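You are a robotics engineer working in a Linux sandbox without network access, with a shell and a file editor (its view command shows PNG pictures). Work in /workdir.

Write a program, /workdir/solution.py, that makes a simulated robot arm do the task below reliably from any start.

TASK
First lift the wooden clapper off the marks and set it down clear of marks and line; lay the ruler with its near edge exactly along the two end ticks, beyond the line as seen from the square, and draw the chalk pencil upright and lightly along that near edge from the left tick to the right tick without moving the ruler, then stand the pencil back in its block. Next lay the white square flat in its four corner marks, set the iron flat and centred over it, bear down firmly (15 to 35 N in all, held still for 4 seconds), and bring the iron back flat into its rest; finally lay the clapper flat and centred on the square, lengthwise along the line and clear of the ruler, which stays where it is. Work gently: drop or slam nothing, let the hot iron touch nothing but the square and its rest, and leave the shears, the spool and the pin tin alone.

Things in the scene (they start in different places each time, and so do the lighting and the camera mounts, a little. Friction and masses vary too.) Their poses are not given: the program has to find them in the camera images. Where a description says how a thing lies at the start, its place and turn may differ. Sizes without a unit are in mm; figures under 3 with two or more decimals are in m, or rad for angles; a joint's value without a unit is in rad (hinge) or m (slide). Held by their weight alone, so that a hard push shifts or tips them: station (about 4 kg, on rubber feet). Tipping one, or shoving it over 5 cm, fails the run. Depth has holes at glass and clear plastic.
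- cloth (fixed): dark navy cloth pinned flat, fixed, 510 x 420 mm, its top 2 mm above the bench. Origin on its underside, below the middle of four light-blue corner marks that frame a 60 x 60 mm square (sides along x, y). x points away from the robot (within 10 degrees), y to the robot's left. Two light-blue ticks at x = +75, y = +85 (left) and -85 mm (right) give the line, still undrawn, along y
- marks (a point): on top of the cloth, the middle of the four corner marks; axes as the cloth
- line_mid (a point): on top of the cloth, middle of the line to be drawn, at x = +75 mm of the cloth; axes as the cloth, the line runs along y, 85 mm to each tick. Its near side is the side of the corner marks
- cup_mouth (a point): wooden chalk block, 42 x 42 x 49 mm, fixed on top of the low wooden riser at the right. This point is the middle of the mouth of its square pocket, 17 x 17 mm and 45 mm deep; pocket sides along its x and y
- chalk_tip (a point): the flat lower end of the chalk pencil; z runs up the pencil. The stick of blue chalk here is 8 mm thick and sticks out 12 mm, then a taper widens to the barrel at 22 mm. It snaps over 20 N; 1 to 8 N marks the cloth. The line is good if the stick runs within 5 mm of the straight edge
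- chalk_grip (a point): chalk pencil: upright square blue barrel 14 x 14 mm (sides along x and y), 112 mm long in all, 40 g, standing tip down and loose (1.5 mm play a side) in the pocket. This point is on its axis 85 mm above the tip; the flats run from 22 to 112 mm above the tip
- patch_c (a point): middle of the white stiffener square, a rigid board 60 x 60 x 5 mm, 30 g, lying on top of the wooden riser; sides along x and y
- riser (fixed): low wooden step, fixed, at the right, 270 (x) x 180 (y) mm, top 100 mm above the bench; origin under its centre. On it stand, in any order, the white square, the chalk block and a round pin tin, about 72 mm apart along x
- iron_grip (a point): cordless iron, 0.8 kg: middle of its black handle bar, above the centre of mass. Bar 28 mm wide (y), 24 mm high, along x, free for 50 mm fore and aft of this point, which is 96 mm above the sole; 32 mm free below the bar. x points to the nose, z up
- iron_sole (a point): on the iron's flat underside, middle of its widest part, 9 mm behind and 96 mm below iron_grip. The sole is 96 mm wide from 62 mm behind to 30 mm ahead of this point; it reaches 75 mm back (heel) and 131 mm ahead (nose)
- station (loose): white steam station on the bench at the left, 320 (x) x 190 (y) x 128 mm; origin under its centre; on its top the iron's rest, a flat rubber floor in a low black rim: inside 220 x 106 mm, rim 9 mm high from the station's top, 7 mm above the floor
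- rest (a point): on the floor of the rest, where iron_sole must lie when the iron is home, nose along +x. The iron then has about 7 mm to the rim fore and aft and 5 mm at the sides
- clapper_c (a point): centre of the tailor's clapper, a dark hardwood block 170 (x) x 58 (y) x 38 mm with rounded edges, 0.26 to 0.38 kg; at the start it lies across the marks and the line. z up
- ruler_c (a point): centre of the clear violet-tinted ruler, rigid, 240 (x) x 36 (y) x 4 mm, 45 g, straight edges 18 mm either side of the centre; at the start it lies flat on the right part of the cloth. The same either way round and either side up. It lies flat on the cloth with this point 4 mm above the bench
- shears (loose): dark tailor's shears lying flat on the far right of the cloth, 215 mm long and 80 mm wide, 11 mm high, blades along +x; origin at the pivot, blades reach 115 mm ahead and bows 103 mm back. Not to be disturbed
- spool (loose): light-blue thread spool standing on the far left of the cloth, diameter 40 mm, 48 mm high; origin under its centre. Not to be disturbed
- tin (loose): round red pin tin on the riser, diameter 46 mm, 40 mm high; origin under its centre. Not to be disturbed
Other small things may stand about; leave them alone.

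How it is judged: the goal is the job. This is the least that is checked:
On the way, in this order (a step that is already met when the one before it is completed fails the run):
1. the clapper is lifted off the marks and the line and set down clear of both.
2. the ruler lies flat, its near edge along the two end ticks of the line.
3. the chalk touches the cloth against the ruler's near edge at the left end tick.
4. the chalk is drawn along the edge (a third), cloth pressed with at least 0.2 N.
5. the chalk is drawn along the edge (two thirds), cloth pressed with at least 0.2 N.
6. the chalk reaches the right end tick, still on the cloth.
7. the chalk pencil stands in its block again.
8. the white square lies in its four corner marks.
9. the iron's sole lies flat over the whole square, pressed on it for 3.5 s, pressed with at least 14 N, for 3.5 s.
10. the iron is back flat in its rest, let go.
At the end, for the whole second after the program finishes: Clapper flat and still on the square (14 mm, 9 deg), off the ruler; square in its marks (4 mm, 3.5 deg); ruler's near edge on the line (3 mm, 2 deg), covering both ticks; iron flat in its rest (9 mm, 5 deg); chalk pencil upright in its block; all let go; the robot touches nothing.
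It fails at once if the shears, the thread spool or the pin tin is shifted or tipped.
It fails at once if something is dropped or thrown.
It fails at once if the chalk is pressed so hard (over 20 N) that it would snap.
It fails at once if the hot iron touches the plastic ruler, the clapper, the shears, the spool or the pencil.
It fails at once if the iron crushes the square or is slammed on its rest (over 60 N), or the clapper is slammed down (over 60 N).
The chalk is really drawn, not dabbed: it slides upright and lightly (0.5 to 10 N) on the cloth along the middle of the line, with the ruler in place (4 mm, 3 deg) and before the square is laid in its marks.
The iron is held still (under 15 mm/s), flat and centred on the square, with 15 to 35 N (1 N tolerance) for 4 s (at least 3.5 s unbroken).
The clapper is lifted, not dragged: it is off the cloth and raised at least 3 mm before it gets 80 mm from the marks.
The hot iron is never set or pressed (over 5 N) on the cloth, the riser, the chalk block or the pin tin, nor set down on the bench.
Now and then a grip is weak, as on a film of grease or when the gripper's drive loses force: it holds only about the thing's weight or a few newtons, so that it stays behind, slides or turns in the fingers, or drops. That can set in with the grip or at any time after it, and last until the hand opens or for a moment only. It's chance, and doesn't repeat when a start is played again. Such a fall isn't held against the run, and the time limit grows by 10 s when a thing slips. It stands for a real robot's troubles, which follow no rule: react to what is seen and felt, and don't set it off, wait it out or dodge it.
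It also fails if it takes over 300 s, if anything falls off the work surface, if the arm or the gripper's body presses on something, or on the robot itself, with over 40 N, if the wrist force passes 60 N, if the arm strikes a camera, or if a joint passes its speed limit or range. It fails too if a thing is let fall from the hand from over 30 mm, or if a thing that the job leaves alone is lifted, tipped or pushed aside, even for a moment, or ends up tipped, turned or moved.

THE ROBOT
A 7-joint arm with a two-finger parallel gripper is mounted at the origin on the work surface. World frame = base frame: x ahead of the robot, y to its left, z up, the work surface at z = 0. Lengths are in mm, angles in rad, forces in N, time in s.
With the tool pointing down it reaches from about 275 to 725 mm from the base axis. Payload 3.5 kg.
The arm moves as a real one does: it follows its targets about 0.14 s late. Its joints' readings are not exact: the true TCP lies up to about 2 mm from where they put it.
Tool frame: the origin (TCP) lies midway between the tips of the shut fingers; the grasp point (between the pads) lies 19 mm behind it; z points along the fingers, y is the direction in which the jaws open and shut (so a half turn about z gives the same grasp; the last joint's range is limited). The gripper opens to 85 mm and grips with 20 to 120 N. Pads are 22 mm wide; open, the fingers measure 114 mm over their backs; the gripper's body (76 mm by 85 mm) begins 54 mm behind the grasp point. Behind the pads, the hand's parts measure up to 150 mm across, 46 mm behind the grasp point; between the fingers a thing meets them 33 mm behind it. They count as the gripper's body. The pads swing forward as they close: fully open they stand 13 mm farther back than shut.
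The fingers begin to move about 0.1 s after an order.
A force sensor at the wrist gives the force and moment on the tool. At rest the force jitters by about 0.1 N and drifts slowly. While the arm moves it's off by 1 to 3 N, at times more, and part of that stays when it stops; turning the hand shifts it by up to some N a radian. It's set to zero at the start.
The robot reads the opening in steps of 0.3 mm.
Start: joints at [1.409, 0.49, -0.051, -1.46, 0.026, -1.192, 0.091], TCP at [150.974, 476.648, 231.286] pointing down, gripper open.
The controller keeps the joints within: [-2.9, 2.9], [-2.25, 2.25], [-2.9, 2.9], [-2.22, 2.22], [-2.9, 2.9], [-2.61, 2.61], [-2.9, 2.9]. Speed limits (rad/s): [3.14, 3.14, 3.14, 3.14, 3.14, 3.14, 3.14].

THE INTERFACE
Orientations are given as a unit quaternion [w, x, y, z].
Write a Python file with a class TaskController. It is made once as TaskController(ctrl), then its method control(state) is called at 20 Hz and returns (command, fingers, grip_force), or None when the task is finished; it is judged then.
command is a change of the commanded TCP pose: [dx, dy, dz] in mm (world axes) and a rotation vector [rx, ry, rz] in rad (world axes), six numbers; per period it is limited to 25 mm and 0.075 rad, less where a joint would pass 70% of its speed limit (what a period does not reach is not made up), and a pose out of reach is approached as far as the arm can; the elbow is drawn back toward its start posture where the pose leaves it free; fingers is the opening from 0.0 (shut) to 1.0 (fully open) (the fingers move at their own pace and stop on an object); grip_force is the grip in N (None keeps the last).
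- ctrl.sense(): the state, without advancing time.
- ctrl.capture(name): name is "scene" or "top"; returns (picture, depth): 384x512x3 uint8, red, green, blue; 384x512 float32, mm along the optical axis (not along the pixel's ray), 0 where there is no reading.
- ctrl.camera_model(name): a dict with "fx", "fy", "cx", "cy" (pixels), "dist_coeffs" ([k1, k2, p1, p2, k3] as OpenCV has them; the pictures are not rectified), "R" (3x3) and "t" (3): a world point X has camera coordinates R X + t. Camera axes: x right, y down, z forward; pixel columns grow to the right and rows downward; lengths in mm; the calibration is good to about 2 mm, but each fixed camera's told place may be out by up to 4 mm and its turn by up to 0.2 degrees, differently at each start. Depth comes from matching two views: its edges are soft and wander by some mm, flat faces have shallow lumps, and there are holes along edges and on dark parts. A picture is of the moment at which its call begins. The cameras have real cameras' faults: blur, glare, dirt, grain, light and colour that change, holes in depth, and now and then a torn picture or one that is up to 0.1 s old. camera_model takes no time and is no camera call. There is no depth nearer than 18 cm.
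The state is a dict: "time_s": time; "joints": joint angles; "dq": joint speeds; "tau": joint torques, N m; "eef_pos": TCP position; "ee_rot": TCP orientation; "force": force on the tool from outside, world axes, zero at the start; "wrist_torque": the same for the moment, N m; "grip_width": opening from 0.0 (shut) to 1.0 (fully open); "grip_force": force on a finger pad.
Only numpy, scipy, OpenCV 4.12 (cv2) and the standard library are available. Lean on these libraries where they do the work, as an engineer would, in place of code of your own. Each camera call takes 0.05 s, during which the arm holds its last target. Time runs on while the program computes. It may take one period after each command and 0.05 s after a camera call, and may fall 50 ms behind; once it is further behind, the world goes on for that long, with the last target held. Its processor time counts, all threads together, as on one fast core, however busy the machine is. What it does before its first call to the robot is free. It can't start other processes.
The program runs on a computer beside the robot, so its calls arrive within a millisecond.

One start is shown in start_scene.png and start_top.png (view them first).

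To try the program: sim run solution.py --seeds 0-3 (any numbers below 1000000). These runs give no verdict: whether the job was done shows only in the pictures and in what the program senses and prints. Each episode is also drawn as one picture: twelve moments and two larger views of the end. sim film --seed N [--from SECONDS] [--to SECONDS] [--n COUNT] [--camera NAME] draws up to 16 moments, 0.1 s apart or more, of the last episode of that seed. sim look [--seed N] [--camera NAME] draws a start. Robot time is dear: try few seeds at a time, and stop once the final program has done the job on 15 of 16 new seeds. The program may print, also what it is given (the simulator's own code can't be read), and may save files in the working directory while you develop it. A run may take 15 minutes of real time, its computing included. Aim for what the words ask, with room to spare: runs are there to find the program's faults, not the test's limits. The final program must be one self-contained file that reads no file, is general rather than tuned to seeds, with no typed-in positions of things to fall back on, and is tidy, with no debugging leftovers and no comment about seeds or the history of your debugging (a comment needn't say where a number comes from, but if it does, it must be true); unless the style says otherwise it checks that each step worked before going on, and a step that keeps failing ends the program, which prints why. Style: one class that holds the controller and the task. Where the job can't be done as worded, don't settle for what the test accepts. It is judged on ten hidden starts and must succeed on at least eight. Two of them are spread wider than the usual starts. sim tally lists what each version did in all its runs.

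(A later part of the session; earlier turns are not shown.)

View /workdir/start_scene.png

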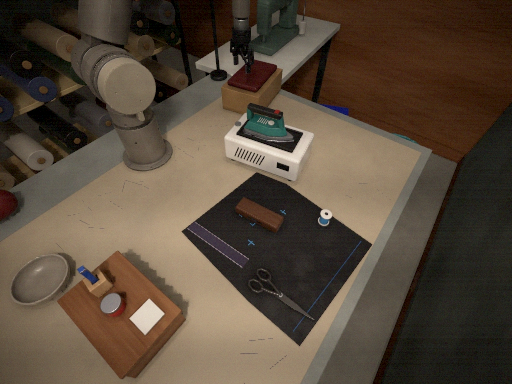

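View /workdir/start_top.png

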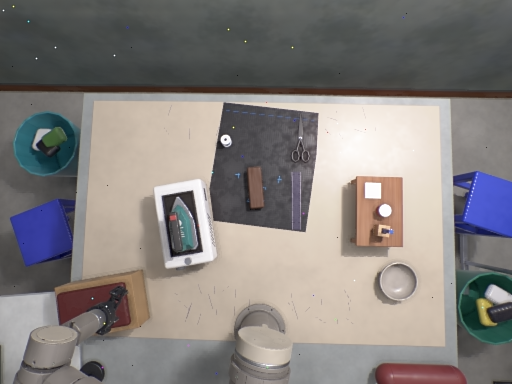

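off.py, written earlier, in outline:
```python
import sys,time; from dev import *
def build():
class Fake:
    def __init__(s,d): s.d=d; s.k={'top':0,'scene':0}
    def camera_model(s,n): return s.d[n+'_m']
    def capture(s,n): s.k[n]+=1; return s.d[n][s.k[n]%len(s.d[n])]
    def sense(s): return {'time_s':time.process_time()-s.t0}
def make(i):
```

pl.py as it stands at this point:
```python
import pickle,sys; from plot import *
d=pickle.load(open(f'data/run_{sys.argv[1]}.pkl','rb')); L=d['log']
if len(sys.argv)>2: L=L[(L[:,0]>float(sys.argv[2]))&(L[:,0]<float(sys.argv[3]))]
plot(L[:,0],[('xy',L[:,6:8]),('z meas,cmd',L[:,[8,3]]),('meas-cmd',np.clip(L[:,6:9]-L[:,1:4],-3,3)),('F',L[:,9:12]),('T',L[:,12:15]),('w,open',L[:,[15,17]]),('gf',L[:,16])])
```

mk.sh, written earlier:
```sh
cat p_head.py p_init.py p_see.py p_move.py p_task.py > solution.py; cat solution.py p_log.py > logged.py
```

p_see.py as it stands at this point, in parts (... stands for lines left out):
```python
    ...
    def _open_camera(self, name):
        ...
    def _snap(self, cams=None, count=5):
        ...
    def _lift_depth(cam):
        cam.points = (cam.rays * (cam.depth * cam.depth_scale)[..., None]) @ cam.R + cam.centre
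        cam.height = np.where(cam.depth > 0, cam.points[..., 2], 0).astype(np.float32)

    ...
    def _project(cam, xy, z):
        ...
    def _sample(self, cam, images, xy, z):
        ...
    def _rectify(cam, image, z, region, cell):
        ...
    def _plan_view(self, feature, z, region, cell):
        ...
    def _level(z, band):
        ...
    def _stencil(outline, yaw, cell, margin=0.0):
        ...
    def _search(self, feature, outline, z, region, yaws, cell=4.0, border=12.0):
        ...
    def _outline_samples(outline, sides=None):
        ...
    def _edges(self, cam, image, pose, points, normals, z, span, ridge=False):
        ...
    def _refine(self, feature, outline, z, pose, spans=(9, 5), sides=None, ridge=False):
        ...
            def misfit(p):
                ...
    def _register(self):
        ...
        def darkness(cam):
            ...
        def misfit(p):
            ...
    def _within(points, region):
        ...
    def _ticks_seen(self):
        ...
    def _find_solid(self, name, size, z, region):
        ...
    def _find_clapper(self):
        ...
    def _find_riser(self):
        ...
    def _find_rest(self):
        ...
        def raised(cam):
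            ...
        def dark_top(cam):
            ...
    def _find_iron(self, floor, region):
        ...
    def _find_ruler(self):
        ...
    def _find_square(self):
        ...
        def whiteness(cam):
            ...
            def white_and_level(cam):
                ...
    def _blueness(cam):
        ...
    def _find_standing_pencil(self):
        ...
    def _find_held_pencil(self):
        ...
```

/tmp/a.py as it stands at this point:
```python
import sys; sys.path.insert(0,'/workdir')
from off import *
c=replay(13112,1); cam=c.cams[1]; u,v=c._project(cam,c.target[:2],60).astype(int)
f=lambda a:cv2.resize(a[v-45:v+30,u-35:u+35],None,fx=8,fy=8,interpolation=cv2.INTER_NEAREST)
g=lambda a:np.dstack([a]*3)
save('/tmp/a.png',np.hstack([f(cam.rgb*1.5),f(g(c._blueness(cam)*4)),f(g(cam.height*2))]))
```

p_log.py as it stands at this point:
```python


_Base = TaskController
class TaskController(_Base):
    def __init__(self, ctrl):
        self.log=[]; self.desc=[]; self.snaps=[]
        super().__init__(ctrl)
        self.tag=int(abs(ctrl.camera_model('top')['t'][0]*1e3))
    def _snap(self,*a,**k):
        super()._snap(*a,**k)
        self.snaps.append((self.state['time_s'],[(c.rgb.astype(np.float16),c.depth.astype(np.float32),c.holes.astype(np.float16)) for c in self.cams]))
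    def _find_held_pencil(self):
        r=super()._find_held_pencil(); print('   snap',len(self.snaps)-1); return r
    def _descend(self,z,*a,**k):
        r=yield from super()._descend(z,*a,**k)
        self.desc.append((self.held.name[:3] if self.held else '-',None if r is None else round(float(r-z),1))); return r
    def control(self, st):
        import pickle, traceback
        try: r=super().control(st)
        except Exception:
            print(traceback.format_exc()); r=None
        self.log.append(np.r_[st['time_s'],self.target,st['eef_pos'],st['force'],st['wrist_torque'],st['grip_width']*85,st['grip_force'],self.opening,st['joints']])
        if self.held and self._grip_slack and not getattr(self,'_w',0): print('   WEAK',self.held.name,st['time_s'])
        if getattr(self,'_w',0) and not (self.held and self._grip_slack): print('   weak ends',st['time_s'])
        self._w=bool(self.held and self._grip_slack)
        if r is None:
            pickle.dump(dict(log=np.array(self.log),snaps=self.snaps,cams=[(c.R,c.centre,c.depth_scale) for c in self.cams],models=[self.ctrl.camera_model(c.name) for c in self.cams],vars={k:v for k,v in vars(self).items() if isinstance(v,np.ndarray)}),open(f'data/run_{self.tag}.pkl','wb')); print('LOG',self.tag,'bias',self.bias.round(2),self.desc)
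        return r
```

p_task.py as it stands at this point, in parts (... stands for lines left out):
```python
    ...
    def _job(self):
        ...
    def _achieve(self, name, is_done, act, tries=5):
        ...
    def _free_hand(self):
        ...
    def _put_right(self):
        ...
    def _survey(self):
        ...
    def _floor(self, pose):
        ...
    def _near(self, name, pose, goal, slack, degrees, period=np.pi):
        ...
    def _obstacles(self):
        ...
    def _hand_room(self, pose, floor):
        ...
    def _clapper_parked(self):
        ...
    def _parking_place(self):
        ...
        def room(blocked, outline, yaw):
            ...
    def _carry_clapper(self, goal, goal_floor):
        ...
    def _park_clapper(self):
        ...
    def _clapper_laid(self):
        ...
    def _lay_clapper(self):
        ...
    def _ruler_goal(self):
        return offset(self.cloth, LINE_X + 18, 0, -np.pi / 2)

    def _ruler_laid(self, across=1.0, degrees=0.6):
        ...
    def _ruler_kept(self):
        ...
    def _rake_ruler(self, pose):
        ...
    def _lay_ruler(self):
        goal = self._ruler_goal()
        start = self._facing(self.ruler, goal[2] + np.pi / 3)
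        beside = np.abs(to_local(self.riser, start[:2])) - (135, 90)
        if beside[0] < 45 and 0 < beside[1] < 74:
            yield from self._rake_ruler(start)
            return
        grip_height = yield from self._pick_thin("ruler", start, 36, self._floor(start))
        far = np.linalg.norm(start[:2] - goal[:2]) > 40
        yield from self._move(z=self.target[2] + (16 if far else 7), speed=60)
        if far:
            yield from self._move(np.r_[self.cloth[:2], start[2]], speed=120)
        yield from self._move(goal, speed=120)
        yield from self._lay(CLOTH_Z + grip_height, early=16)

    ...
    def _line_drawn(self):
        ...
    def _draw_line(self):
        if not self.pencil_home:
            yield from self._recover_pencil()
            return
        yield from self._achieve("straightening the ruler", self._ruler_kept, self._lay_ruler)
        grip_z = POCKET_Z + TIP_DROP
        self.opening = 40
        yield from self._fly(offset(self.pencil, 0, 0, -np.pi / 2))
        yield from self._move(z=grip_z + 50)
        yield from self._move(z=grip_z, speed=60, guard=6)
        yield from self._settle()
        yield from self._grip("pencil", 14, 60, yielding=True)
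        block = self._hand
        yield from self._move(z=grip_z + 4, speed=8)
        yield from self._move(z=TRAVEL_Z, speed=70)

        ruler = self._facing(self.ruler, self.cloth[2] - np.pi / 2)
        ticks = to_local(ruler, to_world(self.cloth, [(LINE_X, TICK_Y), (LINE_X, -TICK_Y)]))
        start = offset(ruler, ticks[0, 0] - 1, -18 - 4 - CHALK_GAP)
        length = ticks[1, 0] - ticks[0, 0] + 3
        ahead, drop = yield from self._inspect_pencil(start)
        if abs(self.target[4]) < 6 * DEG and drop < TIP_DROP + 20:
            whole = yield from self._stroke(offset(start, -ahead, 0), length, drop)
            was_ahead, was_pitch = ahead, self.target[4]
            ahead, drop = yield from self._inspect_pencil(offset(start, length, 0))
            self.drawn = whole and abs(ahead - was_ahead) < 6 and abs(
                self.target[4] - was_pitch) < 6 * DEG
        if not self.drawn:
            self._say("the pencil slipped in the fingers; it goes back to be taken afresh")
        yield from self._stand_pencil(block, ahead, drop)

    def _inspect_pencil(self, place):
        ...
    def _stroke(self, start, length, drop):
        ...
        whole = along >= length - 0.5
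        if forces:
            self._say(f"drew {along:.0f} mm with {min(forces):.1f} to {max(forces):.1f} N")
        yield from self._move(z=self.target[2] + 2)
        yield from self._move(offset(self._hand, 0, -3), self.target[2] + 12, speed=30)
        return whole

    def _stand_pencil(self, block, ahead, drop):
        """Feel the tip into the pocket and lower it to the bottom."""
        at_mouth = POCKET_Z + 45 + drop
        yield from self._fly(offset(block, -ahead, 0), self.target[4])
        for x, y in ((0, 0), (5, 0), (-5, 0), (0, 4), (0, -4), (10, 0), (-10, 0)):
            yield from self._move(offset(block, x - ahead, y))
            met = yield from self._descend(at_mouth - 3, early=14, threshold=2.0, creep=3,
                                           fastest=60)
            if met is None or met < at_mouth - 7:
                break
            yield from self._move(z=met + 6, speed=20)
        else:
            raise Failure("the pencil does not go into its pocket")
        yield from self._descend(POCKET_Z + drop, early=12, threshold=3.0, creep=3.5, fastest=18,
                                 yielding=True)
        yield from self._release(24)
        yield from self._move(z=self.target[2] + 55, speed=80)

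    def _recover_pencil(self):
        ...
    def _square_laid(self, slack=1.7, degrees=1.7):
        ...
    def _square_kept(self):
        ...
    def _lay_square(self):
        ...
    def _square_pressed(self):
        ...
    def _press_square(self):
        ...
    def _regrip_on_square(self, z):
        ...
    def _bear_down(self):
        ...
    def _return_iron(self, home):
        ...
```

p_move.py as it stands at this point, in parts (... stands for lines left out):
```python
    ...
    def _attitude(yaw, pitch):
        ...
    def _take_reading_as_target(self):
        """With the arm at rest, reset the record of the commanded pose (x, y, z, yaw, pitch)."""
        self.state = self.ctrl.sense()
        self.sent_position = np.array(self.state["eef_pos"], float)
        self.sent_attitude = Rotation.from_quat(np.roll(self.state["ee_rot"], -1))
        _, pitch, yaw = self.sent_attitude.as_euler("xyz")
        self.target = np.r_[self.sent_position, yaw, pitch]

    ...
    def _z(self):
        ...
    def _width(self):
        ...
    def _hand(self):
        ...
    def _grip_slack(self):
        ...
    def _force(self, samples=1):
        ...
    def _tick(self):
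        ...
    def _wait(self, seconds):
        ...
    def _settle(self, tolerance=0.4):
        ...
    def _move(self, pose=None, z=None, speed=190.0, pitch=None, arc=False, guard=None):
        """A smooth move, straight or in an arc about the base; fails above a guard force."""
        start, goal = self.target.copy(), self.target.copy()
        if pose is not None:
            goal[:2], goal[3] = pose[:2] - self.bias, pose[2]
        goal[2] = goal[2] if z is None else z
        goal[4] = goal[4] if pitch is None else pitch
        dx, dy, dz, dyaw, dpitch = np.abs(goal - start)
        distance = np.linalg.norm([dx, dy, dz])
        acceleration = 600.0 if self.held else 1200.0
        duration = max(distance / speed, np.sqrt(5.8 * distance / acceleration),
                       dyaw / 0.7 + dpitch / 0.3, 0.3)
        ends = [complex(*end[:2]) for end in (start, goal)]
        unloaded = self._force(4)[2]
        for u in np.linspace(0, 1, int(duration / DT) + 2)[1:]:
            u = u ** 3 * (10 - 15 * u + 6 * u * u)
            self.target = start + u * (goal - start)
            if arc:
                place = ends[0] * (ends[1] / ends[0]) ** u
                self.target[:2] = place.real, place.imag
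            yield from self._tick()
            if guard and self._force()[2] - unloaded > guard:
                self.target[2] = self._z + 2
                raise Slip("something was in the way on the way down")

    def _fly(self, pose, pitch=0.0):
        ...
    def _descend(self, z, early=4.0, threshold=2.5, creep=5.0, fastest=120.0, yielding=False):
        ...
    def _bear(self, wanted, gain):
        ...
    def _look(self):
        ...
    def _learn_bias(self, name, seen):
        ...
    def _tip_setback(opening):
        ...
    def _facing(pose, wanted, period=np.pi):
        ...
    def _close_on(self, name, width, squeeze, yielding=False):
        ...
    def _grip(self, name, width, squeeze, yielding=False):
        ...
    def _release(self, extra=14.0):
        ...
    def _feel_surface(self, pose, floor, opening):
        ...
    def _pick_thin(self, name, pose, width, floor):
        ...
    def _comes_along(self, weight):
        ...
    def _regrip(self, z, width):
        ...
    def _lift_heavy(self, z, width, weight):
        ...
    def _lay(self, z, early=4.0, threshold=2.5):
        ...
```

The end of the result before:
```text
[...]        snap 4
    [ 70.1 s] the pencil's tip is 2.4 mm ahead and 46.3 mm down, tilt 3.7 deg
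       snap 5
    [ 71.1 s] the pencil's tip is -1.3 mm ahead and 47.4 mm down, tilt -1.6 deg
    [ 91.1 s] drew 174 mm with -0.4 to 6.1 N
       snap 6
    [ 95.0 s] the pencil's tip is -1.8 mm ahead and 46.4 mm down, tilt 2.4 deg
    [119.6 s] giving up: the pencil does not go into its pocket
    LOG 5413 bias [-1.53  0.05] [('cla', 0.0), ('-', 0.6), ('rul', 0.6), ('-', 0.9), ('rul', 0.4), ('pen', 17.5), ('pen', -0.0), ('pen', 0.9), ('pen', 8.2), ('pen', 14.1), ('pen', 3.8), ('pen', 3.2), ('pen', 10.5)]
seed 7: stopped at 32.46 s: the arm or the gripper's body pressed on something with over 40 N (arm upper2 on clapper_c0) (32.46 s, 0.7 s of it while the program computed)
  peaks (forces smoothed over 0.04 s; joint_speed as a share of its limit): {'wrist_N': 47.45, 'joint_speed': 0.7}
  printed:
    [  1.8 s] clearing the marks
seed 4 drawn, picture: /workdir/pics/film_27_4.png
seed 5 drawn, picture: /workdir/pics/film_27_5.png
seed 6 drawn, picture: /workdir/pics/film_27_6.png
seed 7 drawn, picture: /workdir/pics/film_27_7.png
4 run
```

```bash
cd /workdir; sim film --seed 7 --from 2 --to 32.4 --n 16; ls -t pics | head -1; cp pics/$(ls -t pics | head -1) /tmp/f.png
```

View /tmp/f.png

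```text
picture: /workdir/pics/part_0_7.png
part_0_7.png
```

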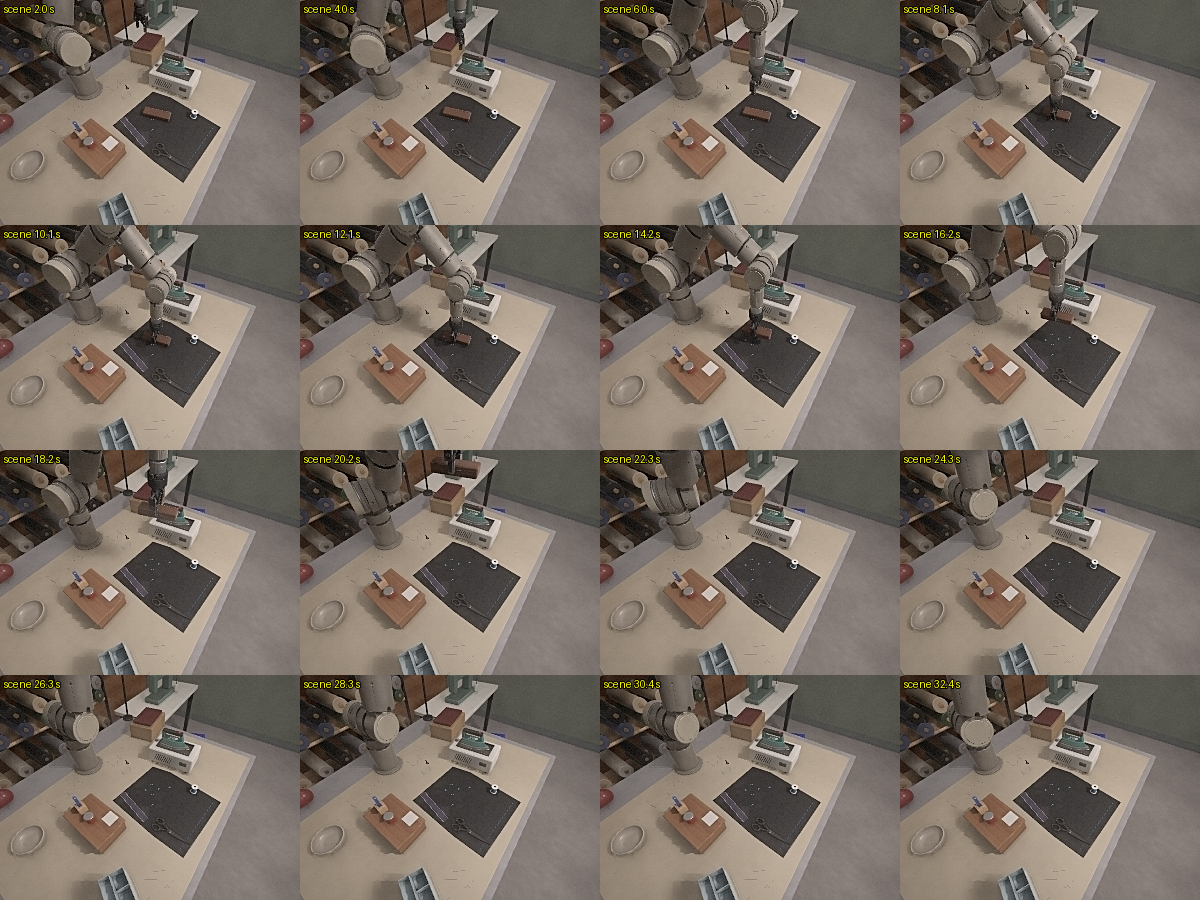

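```bash
cd /workdir; python3 - <<'E'
s=open('p_see.py').read()
s=s.replace('''        cam.height = np.where(cam.depth > 0, cam.points[..., 2], 0).astype(np.float32)
''','''        cam.points[cam.depth == 0] = np.nan
        cam.height = np.nan_to_num(cam.points[..., 2]).astype(np.float32)
''')
open('p_see.py','w').write(s)
E
sh mk.sh; cat > /tmp/a.py <<'E'
import sys; sys.path.insert(0,'/workdir')
from off import *
R=[]
for k in (4,5,6):
  c=replay(5413,k); cam=c.cams[1]; u,v=c._project(cam,c.target[:2],250).astype(int); print(c.target,c._find_held_pencil())
  def f(a):
    a=cv2.resize(a[v-25:v+25,u-25:u+25],None,fx=10,fy=10,interpolation=cv2.INTER_NEAREST)
    for dz in (0,44,66):
        p=(c._project(cam,c.target[:2]+c.bias,275-dz)-(u-25,v-25)+.5)*10; cv2.circle(a,p.astype(int),3,(255,0,0),-1)
    return a
  g=lambda a:np.dstack([a]*3)
  R.append(np.hstack([f(cam.rgb*1.2),f(g(c._blueness(cam)*4)),f(g(cam.height*.7))]))
save('/tmp/a.png',np.vstack(R))
E
python3 /tmp/a.py; python3 pl.py 5413 70 121
```

View /tmp/a.png

View /tmp/p.png

```text
[6.27826718e+02 1.89588433e+02 2.75000000e+02 4.09116614e-01
 0.00000000e+00] (np.float64(2.444883470199346), np.float64(46.267829196469236), np.float64(0.06391916408642094))
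[6.27826718e+02 1.89588433e+02 2.75000000e+02 4.09116614e-01
 6.38431263e-02] (np.float64(-1.2060254950839304), np.float64(47.12491812618533), np.float64(-0.02831547624137716))
[ 6.21893447e+02  1.66902394e+01  2.75000000e+02 -2.58007412e+00
  6.38431263e-02] (np.float64(-1.9737531158444406), np.float64(46.200854774479865), np.float64(0.041670231060253124))
```

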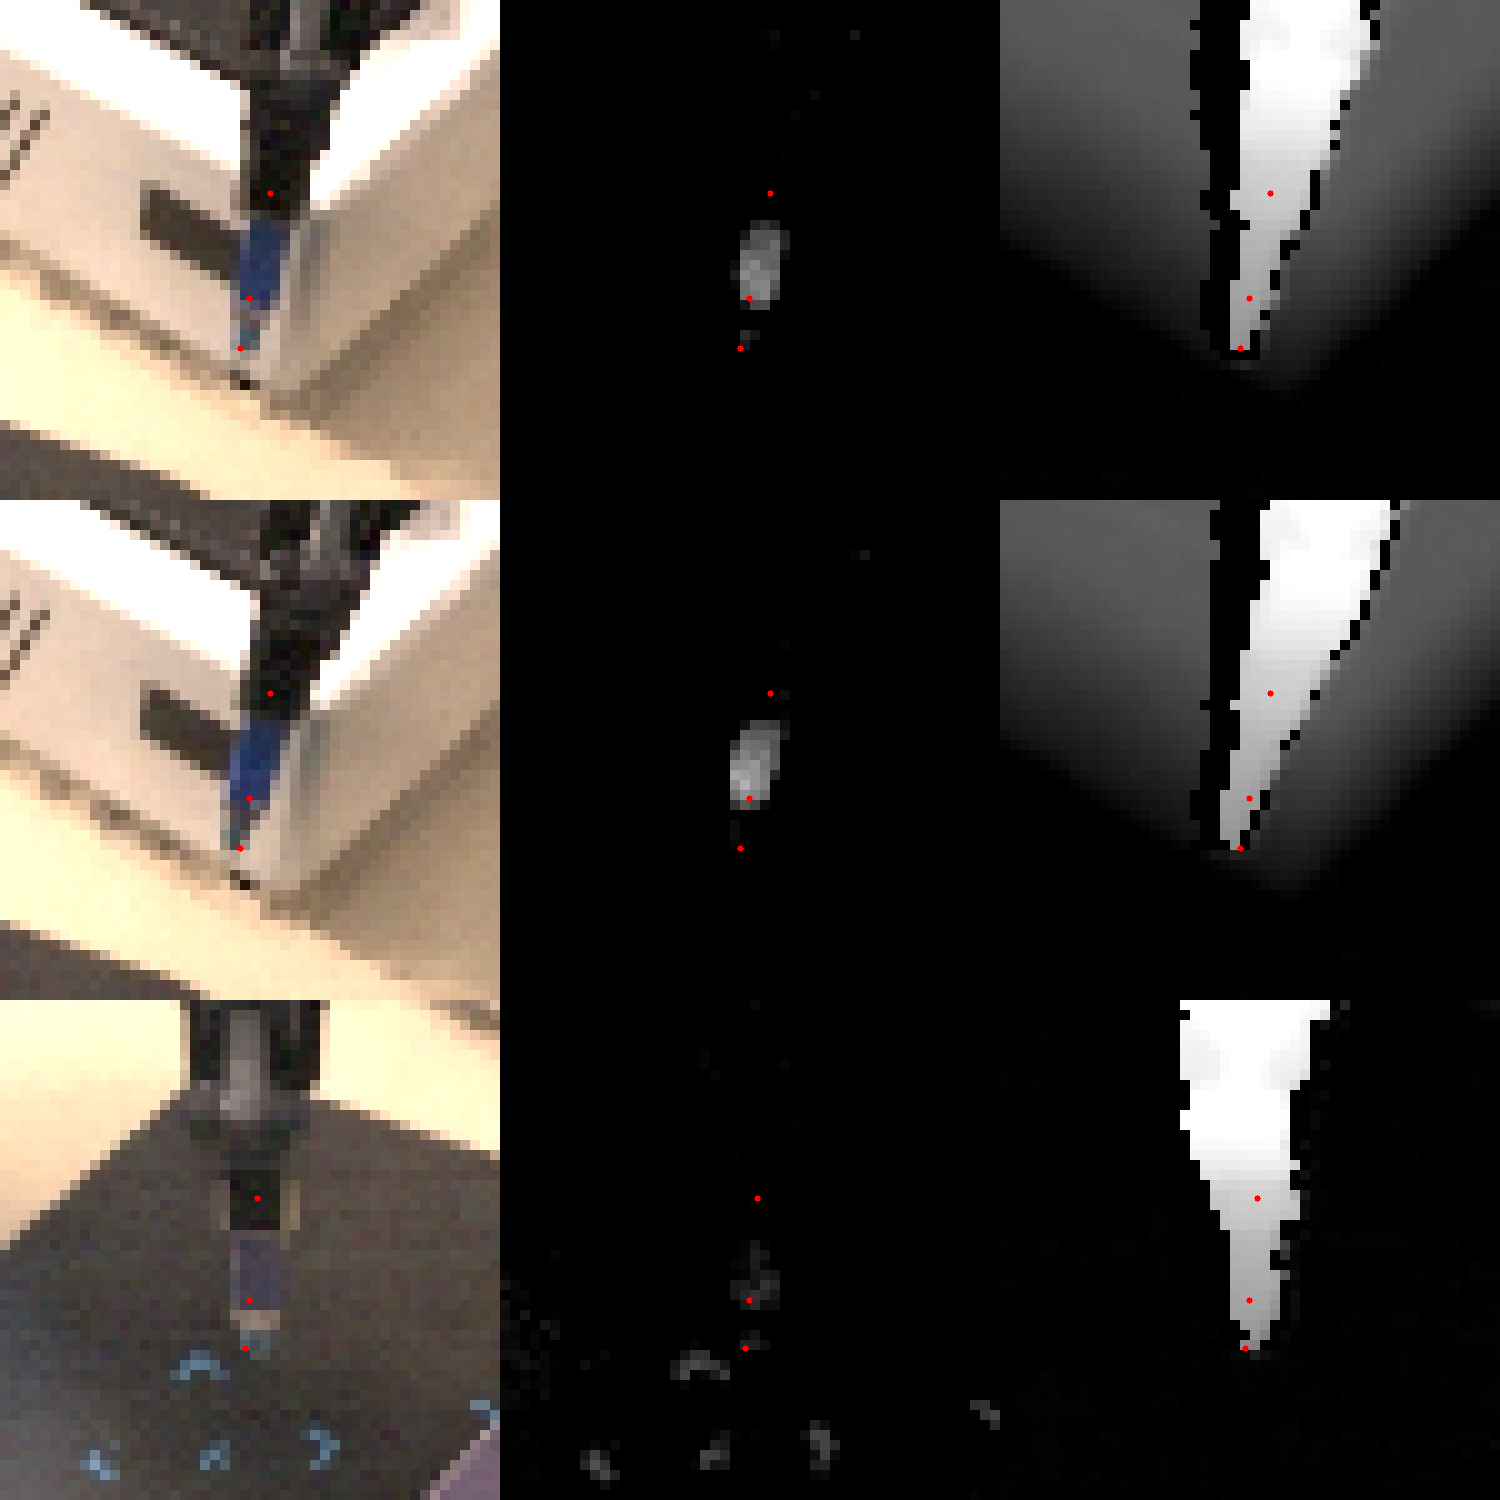

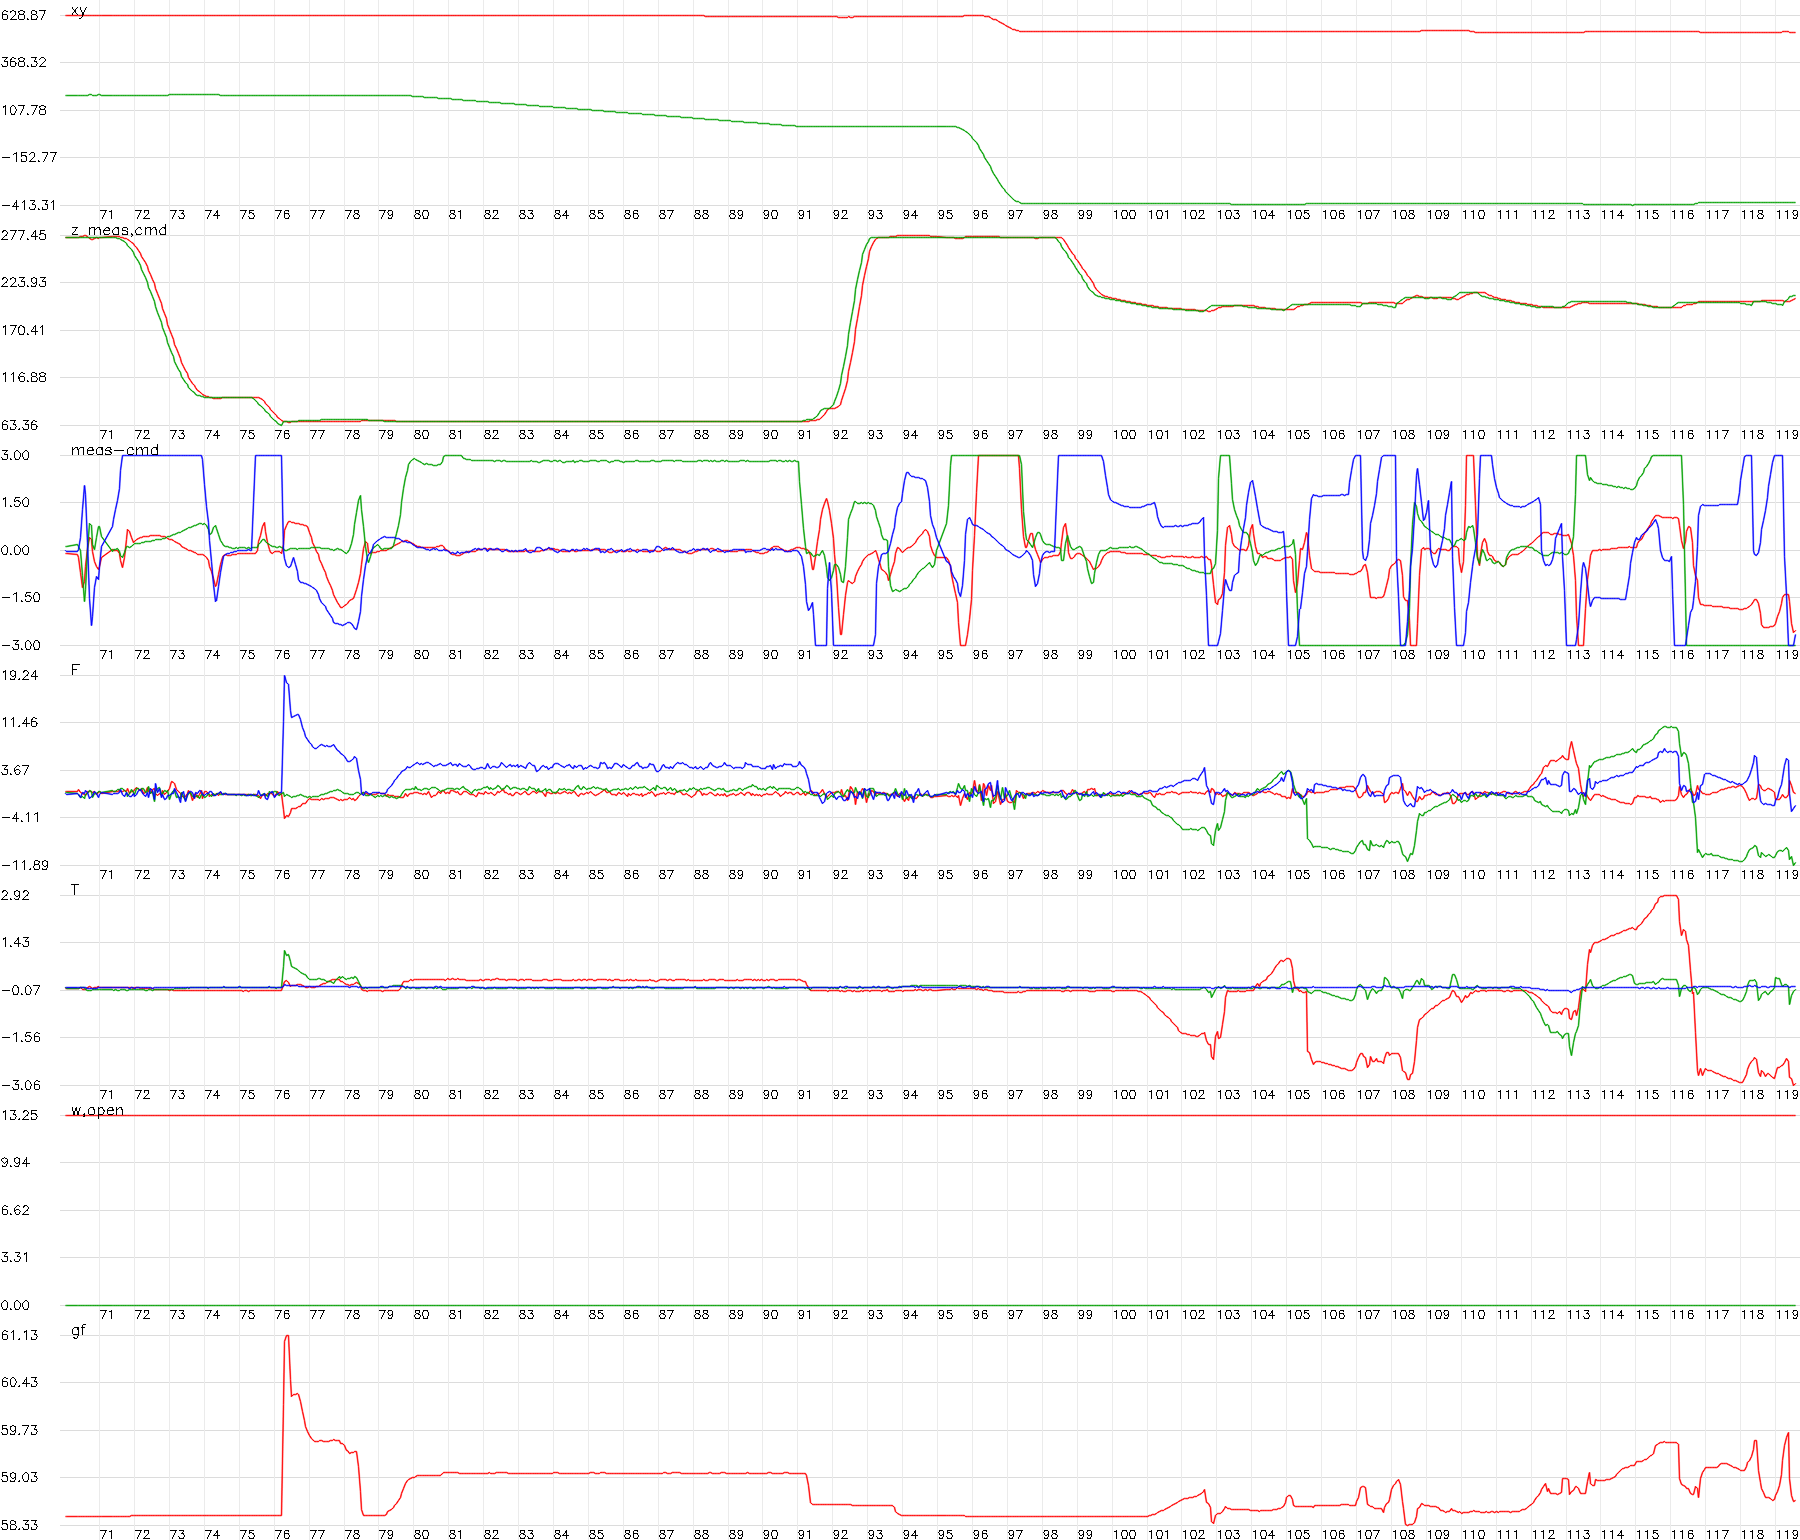

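```bash
cd /workdir; python3 - <<'E'
s=open('p_see.py').read()
a=s.index('    def _find_held_pencil')
s=s[:a]+'''    def _find_held_tip(self):
        """How far the held pencil's tip is ahead of the TCP (along the hand's heading) and below.

        The pencil stays in the plane between the jaws, so its outline in one depth view places it.
        """
        cam, heading = self.cams[1], rot(self.target[3])
        tcp = self.state["eef_pos"] + np.r_[self.bias, 0]
        rays = cam.rays @ cam.R
        reach = ((tcp - cam.centre)[:2] @ heading[:, 1]) / (rays[..., :2] @ heading[:, 1])
        spots = cam.centre + rays * reach[..., None] - tcp
        spots = np.dstack([spots[..., :2] @ heading[:, 0], -spots[..., 2]])
        aloft = ((np.abs(cam.depth - reach) < 45) & (cam.holes < 0.5)
                 & (np.linalg.norm(spots, axis=2) < 130) & (spots[..., 1] > 0))
        count, labels, stats, _ = cv2.connectedComponentsWithStats(aloft.astype(np.uint8))
        if count < 2:
            raise Failure("the pencil in the hand cannot be seen")
        spots = spots[labels == 1 + stats[1:, cv2.CC_STAT_AREA].argmax()]
        axis = spots[spots[:, 1] > spots[:, 1].max() - 28].mean(axis=0) - self._grasp_point()
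        axis /= np.linalg.norm(axis)
        length = np.sort((spots - self._grasp_point()) @ axis)[-3:].mean()
        return self._grasp_point() + axis * length

    def _grasp_point(self):
        """The point between the pads: ahead of the TCP and below it."""
        return 19 * np.array([np.sin(self.target[4]), -np.cos(self.target[4])])

'''
open('p_see.py','w').write(s)
s=open('p_task.py').read()
s=s.replace("offset(self.cloth, LINE_X + 18, 0, -np.pi / 2)","offset(self.cloth, LINE_X + 18, 0, np.pi / 2)").replace("goal[2] + np.pi / 3","goal[2] - np.pi / 3")
s=s.replace("offset(self.pencil, 0, 0, -np.pi / 2)","offset(self.pencil, 0, 0, np.pi / 2)")
a=s.index("        ruler = self._facing(self.ruler, self.cloth[2] - np.pi / 2)"); b=s.index("    def _stand_pencil")
s=s[:a]+'''        tip = yield from self._inspect_pencil()
        if self.target[4] == 0 and tip[1] < TIP_DROP + 20:
            whole = yield from self._stroke(tip[1])
            tip = yield from self._inspect_pencil()
            self.drawn = whole and self.target[4] == 0
        if not self.drawn:
            self._say("the pencil moved in the fingers; it goes back to be taken afresh")
        yield from self._stand_pencil(block, tip)

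    def _inspect_pencil(self):
        """Show the pencil to the scene camera; if it has turned, pitch the hand to right it.

        Returns its tip, ahead of the TCP and below it.
        """
        to_camera = self.cams[1].centre[:2] - self.cloth[:2]
        shown = np.r_[self.cloth[:2], np.arctan2(to_camera[1], to_camera[0]) + np.pi / 2]
        pitch = self.target[4] if abs(self.target[4]) > 0.02 else 0.0
        for _ in range(3):
            yield from self._fly(shown, pitch)
            yield from self._settle(0.6)
            self._snap(self.cams[1:])
            tip = self._find_held_tip()
            self._say(f"the chalk's tip is {tip[0]:.1f} mm ahead and {tip[1]:.1f} mm down")
            tilt = np.arctan2(*(tip - self._grasp_point()))
            if abs(tilt) < 4 * DEG:
                break
            pitch += tilt
        return tip if pitch else np.array([0.0, tip[1]])

    def _stroke(self, drop):
        """Draw along the ruler from tick to tick; returns whether the line was completed."""
        ruler = self._facing(self.ruler, self.cloth[2] - np.pi / 2)
        ticks = to_local(ruler, to_world(self.cloth, [(LINE_X, TICK_Y), (LINE_X, -TICK_Y)]))[:, 0]
        start, length = offset(ruler, ticks[0] - 1, -18 - 4 - CHALK_GAP), np.ptp(ticks) + 2
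        along, across, pace, felt, forces = 0.0, -2.0, 0.0, 0.0, []
        yield from self._move(offset(start, along, across, np.pi), CLOTH_Z + drop + 50, speed=110,
                              guard=6)
        contact = yield from self._descend(CLOTH_Z + drop, early=16, threshold=1.5, creep=2.8,
                                           fastest=40)
        track = np.r_[start[:2] - self.bias, start[2]]
        for period in range(round(30 / DT) if contact is not None else 0):
            reached, aside = to_local(track, self.state["eef_pos"][:2])
            if self._grip_slack or self._z < contact - 2 or reached > length:
                break
            if period > 8:
                across -= np.clip(0.15 * aside, -0.15, 0.15)
            if period > 30:            # the chalk only travels while it bears lightly on the cloth
                pace = np.clip(min(pace + 0.1, (felt - 1.5) / 1.5, (8 - felt) / 1.5), 0, 1)
                along = min(along + pace * CHALK_SPEED * DT, length + 1)
            self.target[:2] = to_world(track, (along, across))
            felt = yield from self._bear(CHALK_FORCE, 0.028)
            if along:
                forces.append(felt)
        if forces:
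            self._say(f"drew {along:.0f} mm with {min(forces):.1f} to {max(forces):.1f} N")
        yield from self._move(offset(self._hand, 0, 2), self.target[2] + 3)
        yield from self._move(z=self.target[2] + 10, speed=30)
        return along >= length

'''+s[b:]
s=s.replace('''block, ahead, drop):
        """Feel the tip into the pocket and lower it to the bottom."""
''','''block, tip):
        """Feel the tip into the pocket and lower it to the bottom."""
        ahead, drop = tip
''')
s=s.replace('''creep=3,
                                           fastest=60)
            if met is None or met < at_mouth - 7:
                break
''','''creep=3,
                                           fastest=60, yielding=True)
            if met is None:
                break
''').replace("self._descend(at_mouth - 3, early=14","self._descend(at_mouth - 2, early=16")
s=s.replace("self._move(z=met + 6, speed=20)","self._move(z=max(met, at_mouth) + 6, speed=20)")
open('p_task.py','w').write(s)
s=open('p_log.py').read().replace('_find_held_pencil','_find_held_tip'); open('p_log.py','w').write(s)
s=open('p_move.py').read()
s=s.replace('''        self.target = np.r_[self.sent_position, yaw, pitch]''','''        self.target = np.r_[self.sent_position, yaw, pitch]''')
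s=s.replace('''            u = u ** 3 * (10 - 15 * u + 6 * u * u)
            self.target = start + u * (goal - start)''','''            u = u ** 3 * (10 - 15 * u + 6 * u * u)
            self.target = goal - (1 - u) * (goal - start)''')
open('p_move.py','w').write(s)
E
sh mk.sh; python3 - <<'E'
from off import *
for k in (4,5,6): print(replay(5413,k)._find_held_tip())
for i in range(20):
    c=make(i); c.clapper=c._find_clapper(); c.ruler=c._find_ruler(); c.riser=c._find_riser(); p=c._parking_place(); sq=c._find_square(); g,h,_=c._obstacles()
    a=c._facing(sq,c.riser[2],np.pi/2); b=offset(a,0,0,np.pi/2)
    print(i,p[:2],to_local(c.cloth,p[:2]).round(),h.max().round(),np.sum((h>0)&(np.abs(to_local(c.cloth,g))<(100,100)).all(2)),sq.round(1),round(c._hand_room(a,100)),round(c._hand_room(b,100)))
E
sim run logged.py --seeds 4,6,7
```

```text
[ 0.29182109 63.34482785]
[-3.54615259 59.99562074]
[-2.10687571 56.80576056]
0 [ 200. -235.] [-205. -143.] 255.0 0 [ 5.164e+02 -4.982e+02 -2.000e-01] 25 0
1 [375. -55.] [-180.   -3.] 255.0 0 [ 6.24e+02 -3.49e+02  1.00e-01] 38 0
2 [370. -20.] [-181.   -2.] 255.0 1 [ 5.907e+02 -3.768e+02 -4.000e-01] 40 2
3 [ 275. -135.] [-202.  -88.] 255.0 1 [ 414.1 -434.2    0. ] 31 0
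4 [ 230. -205.] [-193. -208.] 255.0 0 [ 4.129e+02 -3.852e+02  3.000e-01] 37 4
5 [325. -40.] [-184.  -22.] 254.0 0 [ 3.596e+02 -3.832e+02 -1.000e-01] 28 0
6 [350.  -5.] [-199. -118.] 255.0 0 [ 387.6 -411.6   -0.5] 40 4
7 [305. -20.] [-204. -119.] 254.0 0 [ 4.988e+02 -2.449e+02 -1.000e-01] 36 32
8 [310. -40.] [-191. -122.] 255.0 1 [ 4.002e+02 -4.250e+02 -1.000e-01] 29 0
9 [385.  10.] [-180.   -4.] 255.0 0 [ 5.155e+02 -3.208e+02  4.000e-01] 40 2
10 [395. -10.] [-181.    3.] 254.0 0 [ 452.3 -399.4    0.5] 16 5
11 [ 260. -160.] [-180. -101.] 255.0 0 [ 4.189e+02 -4.318e+02  2.000e-01] 36 7
12 [355.   5.] [-197.  -96.] 255.0 0 [ 5.636e+02 -4.255e+02  1.000e-01] 40 12
13 [ 255. -170.] [-200. -167.] 255.0 0 [ 3.508e+02 -3.663e+02 -3.000e-01] 40 0
14 [ 245. -185.] [-192.  -57.] 255.0 0 [ 3.497e+02 -4.177e+02  4.000e-01] 20 40
15 [300. -55.] [-197.  -76.] 255.0 0 [ 5.417e+02 -4.140e+02 -3.000e-01] 29 0
16 [360. -10.] [-184.  -90.] 254.0 0 [ 647.4 -274.    -0.8] 21 11
17 [400. -55.] [-179.   -1.] 255.0 0 [ 4.230e+02 -4.794e+02  1.000e-01] 28 0
18 [ 220. -215.] [-190. -229.] 255.0 0 [ 5.398e+02 -3.508e+02  1.000e-01] 40 7
19 [ 145. -270.] [-273. -354.] 254.0 0 [ 4.689e+02 -3.613e+02  1.000e-01] 40 0
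seed 4: ran (186.48 s, 2.98 s of it while the program computed)
  peaks (forces smoothed over 0.04 s; joint_speed as a share of its limit): {'wrist_N': 25.38, 'joint_speed': 0.6}
  printed:
    [  1.8 s] clearing the marks
    [ 20.7 s] laying the ruler
    [ 41.6 s] the ruler is off by 1.5, 1.3 mm and -0.0 deg
    [ 41.6 s] laying the ruler
    [ 56.1 s] the ruler is off by -0.6, 0.2 mm and -0.0 deg
    [ 56.1 s] drawing the line
    [ 56.1 s] the ruler is off by -0.6, 0.2 mm and -0.0 deg
       snap 4
    [ 68.4 s] the chalk's tip is -0.7 mm ahead and 67.1 mm down
    [ 90.7 s] drew 173 mm with 1.5 to 9.2 N
       snap 5
    [ 94.1 s] the chalk's tip is -0.1 mm ahead and 65.5 mm down
    [113.6 s] the ruler is off by -0.3, 0.2 mm and -0.0 deg
    [113.6 s] laying the square
    [133.8 s] the square is off by 0.8, -1.3 mm and -0.6 deg
    [133.8 s] the ruler is off by -0.5, 0.2 mm and -0.0 deg
    [133.8 s] the square is off by 0.8, -1.3 mm and -0.6 deg
    [133.8 s] the iron is off by -1.0, -0.3 mm and -0.2 deg
    [133.8 s] pressing
    [153.3 s] pressed for 4.2 s with 20.0 to 30.4 N
    [167.2 s] the iron is off by 1.3, 0.0 mm and -0.8 deg
    [167.2 s] laying the clapper
    [167.2 s] the ruler is off by -0.5, 0.2 mm and -0.0 deg
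    [167.2 s] the square is off by 0.8, -1.3 mm and -0.6 deg
    [184.9 s] the clapper is off by -3.4, -1.8 mm and -1.4 deg
    [184.9 s] the ruler is off by -0.4, 0.2 mm and -0.0 deg
    [184.9 s] done
    LOG 16559 bias [-1.5  -1.07] [('cla', 0.1), ('-', 0.4), ('rul', 0.7), ('-', 0.6), ('rul', 0.4), ('pen', -1.7), ('pen', None), ('pen', 0.6), ('-', 0.7), ('squ', 0.3), ('iro', -0.4), ('iro', 0.6), ('cla', 0.7)]
seed 6: ran (183.66 s, 2.91 s of it while the program computed)
  peaks (forces smoothed over 0.04 s; joint_speed as a share of its limit): {'wrist_N': 21.39, 'joint_speed': 0.62}
  printed:
    [  1.8 s] clearing the marks
    [ 19.9 s] laying the ruler
    [ 40.5 s] the ruler is off by 2.4, 1.7 mm and 0.1 deg
    [ 40.5 s] laying the ruler
    [ 55.9 s] the ruler is off by 0.9, -0.2 mm and 0.0 deg
    [ 55.9 s] drawing the line
    [ 55.9 s] the ruler is off by 0.9, -0.2 mm and 0.0 deg
       snap 4
    [ 68.5 s] the chalk's tip is -1.7 mm ahead and 62.2 mm down
    [ 89.2 s] drew 173 mm with 1.0 to 10.0 N
       snap 5
    [ 93.9 s] the chalk's tip is -1.6 mm ahead and 60.2 mm down
    [112.1 s] the ruler is off by 1.0, -0.2 mm and 0.1 deg
    [112.1 s] laying the square
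    [133.0 s] the square is off by 0.4, 0.1 mm and 0.0 deg
    [133.0 s] the ruler is off by 1.4, -0.2 mm and 0.1 deg
    [133.0 s] the square is off by 0.4, 0.1 mm and 0.0 deg
    [133.0 s] the iron is off by -1.9, -0.6 mm and -0.6 deg
    [133.0 s] pressing
    [152.3 s] pressed for 4.2 s with 19.1 to 28.3 N
    [166.0 s] the iron is off by -1.9, -0.8 mm and -0.6 deg
    [166.0 s] laying the clapper
    [166.0 s] the ruler is off by 0.9, -0.2 mm and 0.1 deg
    [166.0 s] the square is off by 0.4, 0.1 mm and 0.0 deg
    [182.1 s] the clapper is off by 1.5, -1.3 mm and 0.1 deg
    [182.1 s] the ruler is off by 0.8, -0.2 mm and 0.1 deg
    [182.1 s] done
    LOG 5413 bias [-1.5   0.19] [('cla', -0.2), ('-', 0.6), ('rul', 0.9), ('-', 1.0), ('rul', 0.4), ('pen', 3.7), ('pen', None), ('pen', 5.8), ('-', 0.7), ('squ', 0.6), ('iro', 0.3), ('iro', 0.9), ('cla', 0.9)]
seed 7: ran (193.27 s, 3.07 s of it while the program computed)
  peaks (forces smoothed over 0.04 s; joint_speed as a share of its limit): {'wrist_N': 21.21, 'joint_speed': 0.63}
  printed:
    [  1.8 s] clearing the marks
    [ 19.5 s] laying the ruler
    [ 40.8 s] the ruler is off by 0.3, 2.1 mm and -0.1 deg
    [ 40.8 s] laying the ruler
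    [ 56.1 s] the ruler is off by 0.7, 0.1 mm and 0.1 deg
    [ 56.1 s] drawing the line
    [ 56.1 s] the ruler is off by 0.7, 0.1 mm and 0.1 deg
       snap 4
    [ 66.9 s] the chalk's tip is -3.0 mm ahead and 52.8 mm down
    [ 85.4 s] drew 173 mm with 1.7 to 9.5 N
       snap 5
    [ 89.6 s] the chalk's tip is -2.8 mm ahead and 60.2 mm down
    [106.3 s] the ruler is off by 0.4, 0.1 mm and 0.1 deg
    [106.3 s] laying the square
    [125.5 s] the square is off by 0.2, -2.5 mm and -0.1 deg
    [125.5 s] laying the square
    [139.0 s] the square is off by 0.1, 0.6 mm and 0.5 deg
    [139.0 s] the ruler is off by 0.9, 0.1 mm and 0.1 deg
    [139.0 s] the square is off by 0.1, 0.6 mm and 0.5 deg
    [139.0 s] the iron is off by -3.1, -1.4 mm and 1.0 deg
    [139.0 s] pressing
    [158.2 s] pressed for 4.2 s with 19.2 to 28.5 N
    [172.0 s] the iron is off by -2.8, -0.7 mm and 0.9 deg
    [172.0 s] laying the clapper
    [172.0 s] the ruler is off by 0.8, 0.1 mm and 0.1 deg
    [172.0 s] the square is off by 0.1, 0.6 mm and 0.5 deg
    [191.7 s] the clapper is off by -2.6, -0.5 mm and -0.7 deg
    [191.7 s] the ruler is off by 0.8, 0.1 mm and 0.1 deg
    [191.7 s] done
    LOG 13039 bias [-2.35 -1.74] [('cla', 0.0), ('-', 0.4), ('rul', 0.9), ('-', 0.8), ('rul', 0.3), ('pen', 13.4), ('pen', None), ('pen', 5.8), ('-', 0.7), ('squ', 0.5), ('-', 0.5), ('squ', 0.6), ('iro', 0.1), ('iro', 0.8), ('cla', 0.8)]
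seed 4 drawn, picture: /workdir/pics/film_30_4.png
seed 6 drawn, picture: /workdir/pics/film_30_6.png
seed 7 drawn, picture: /workdir/pics/film_30_7.png
3 run
```

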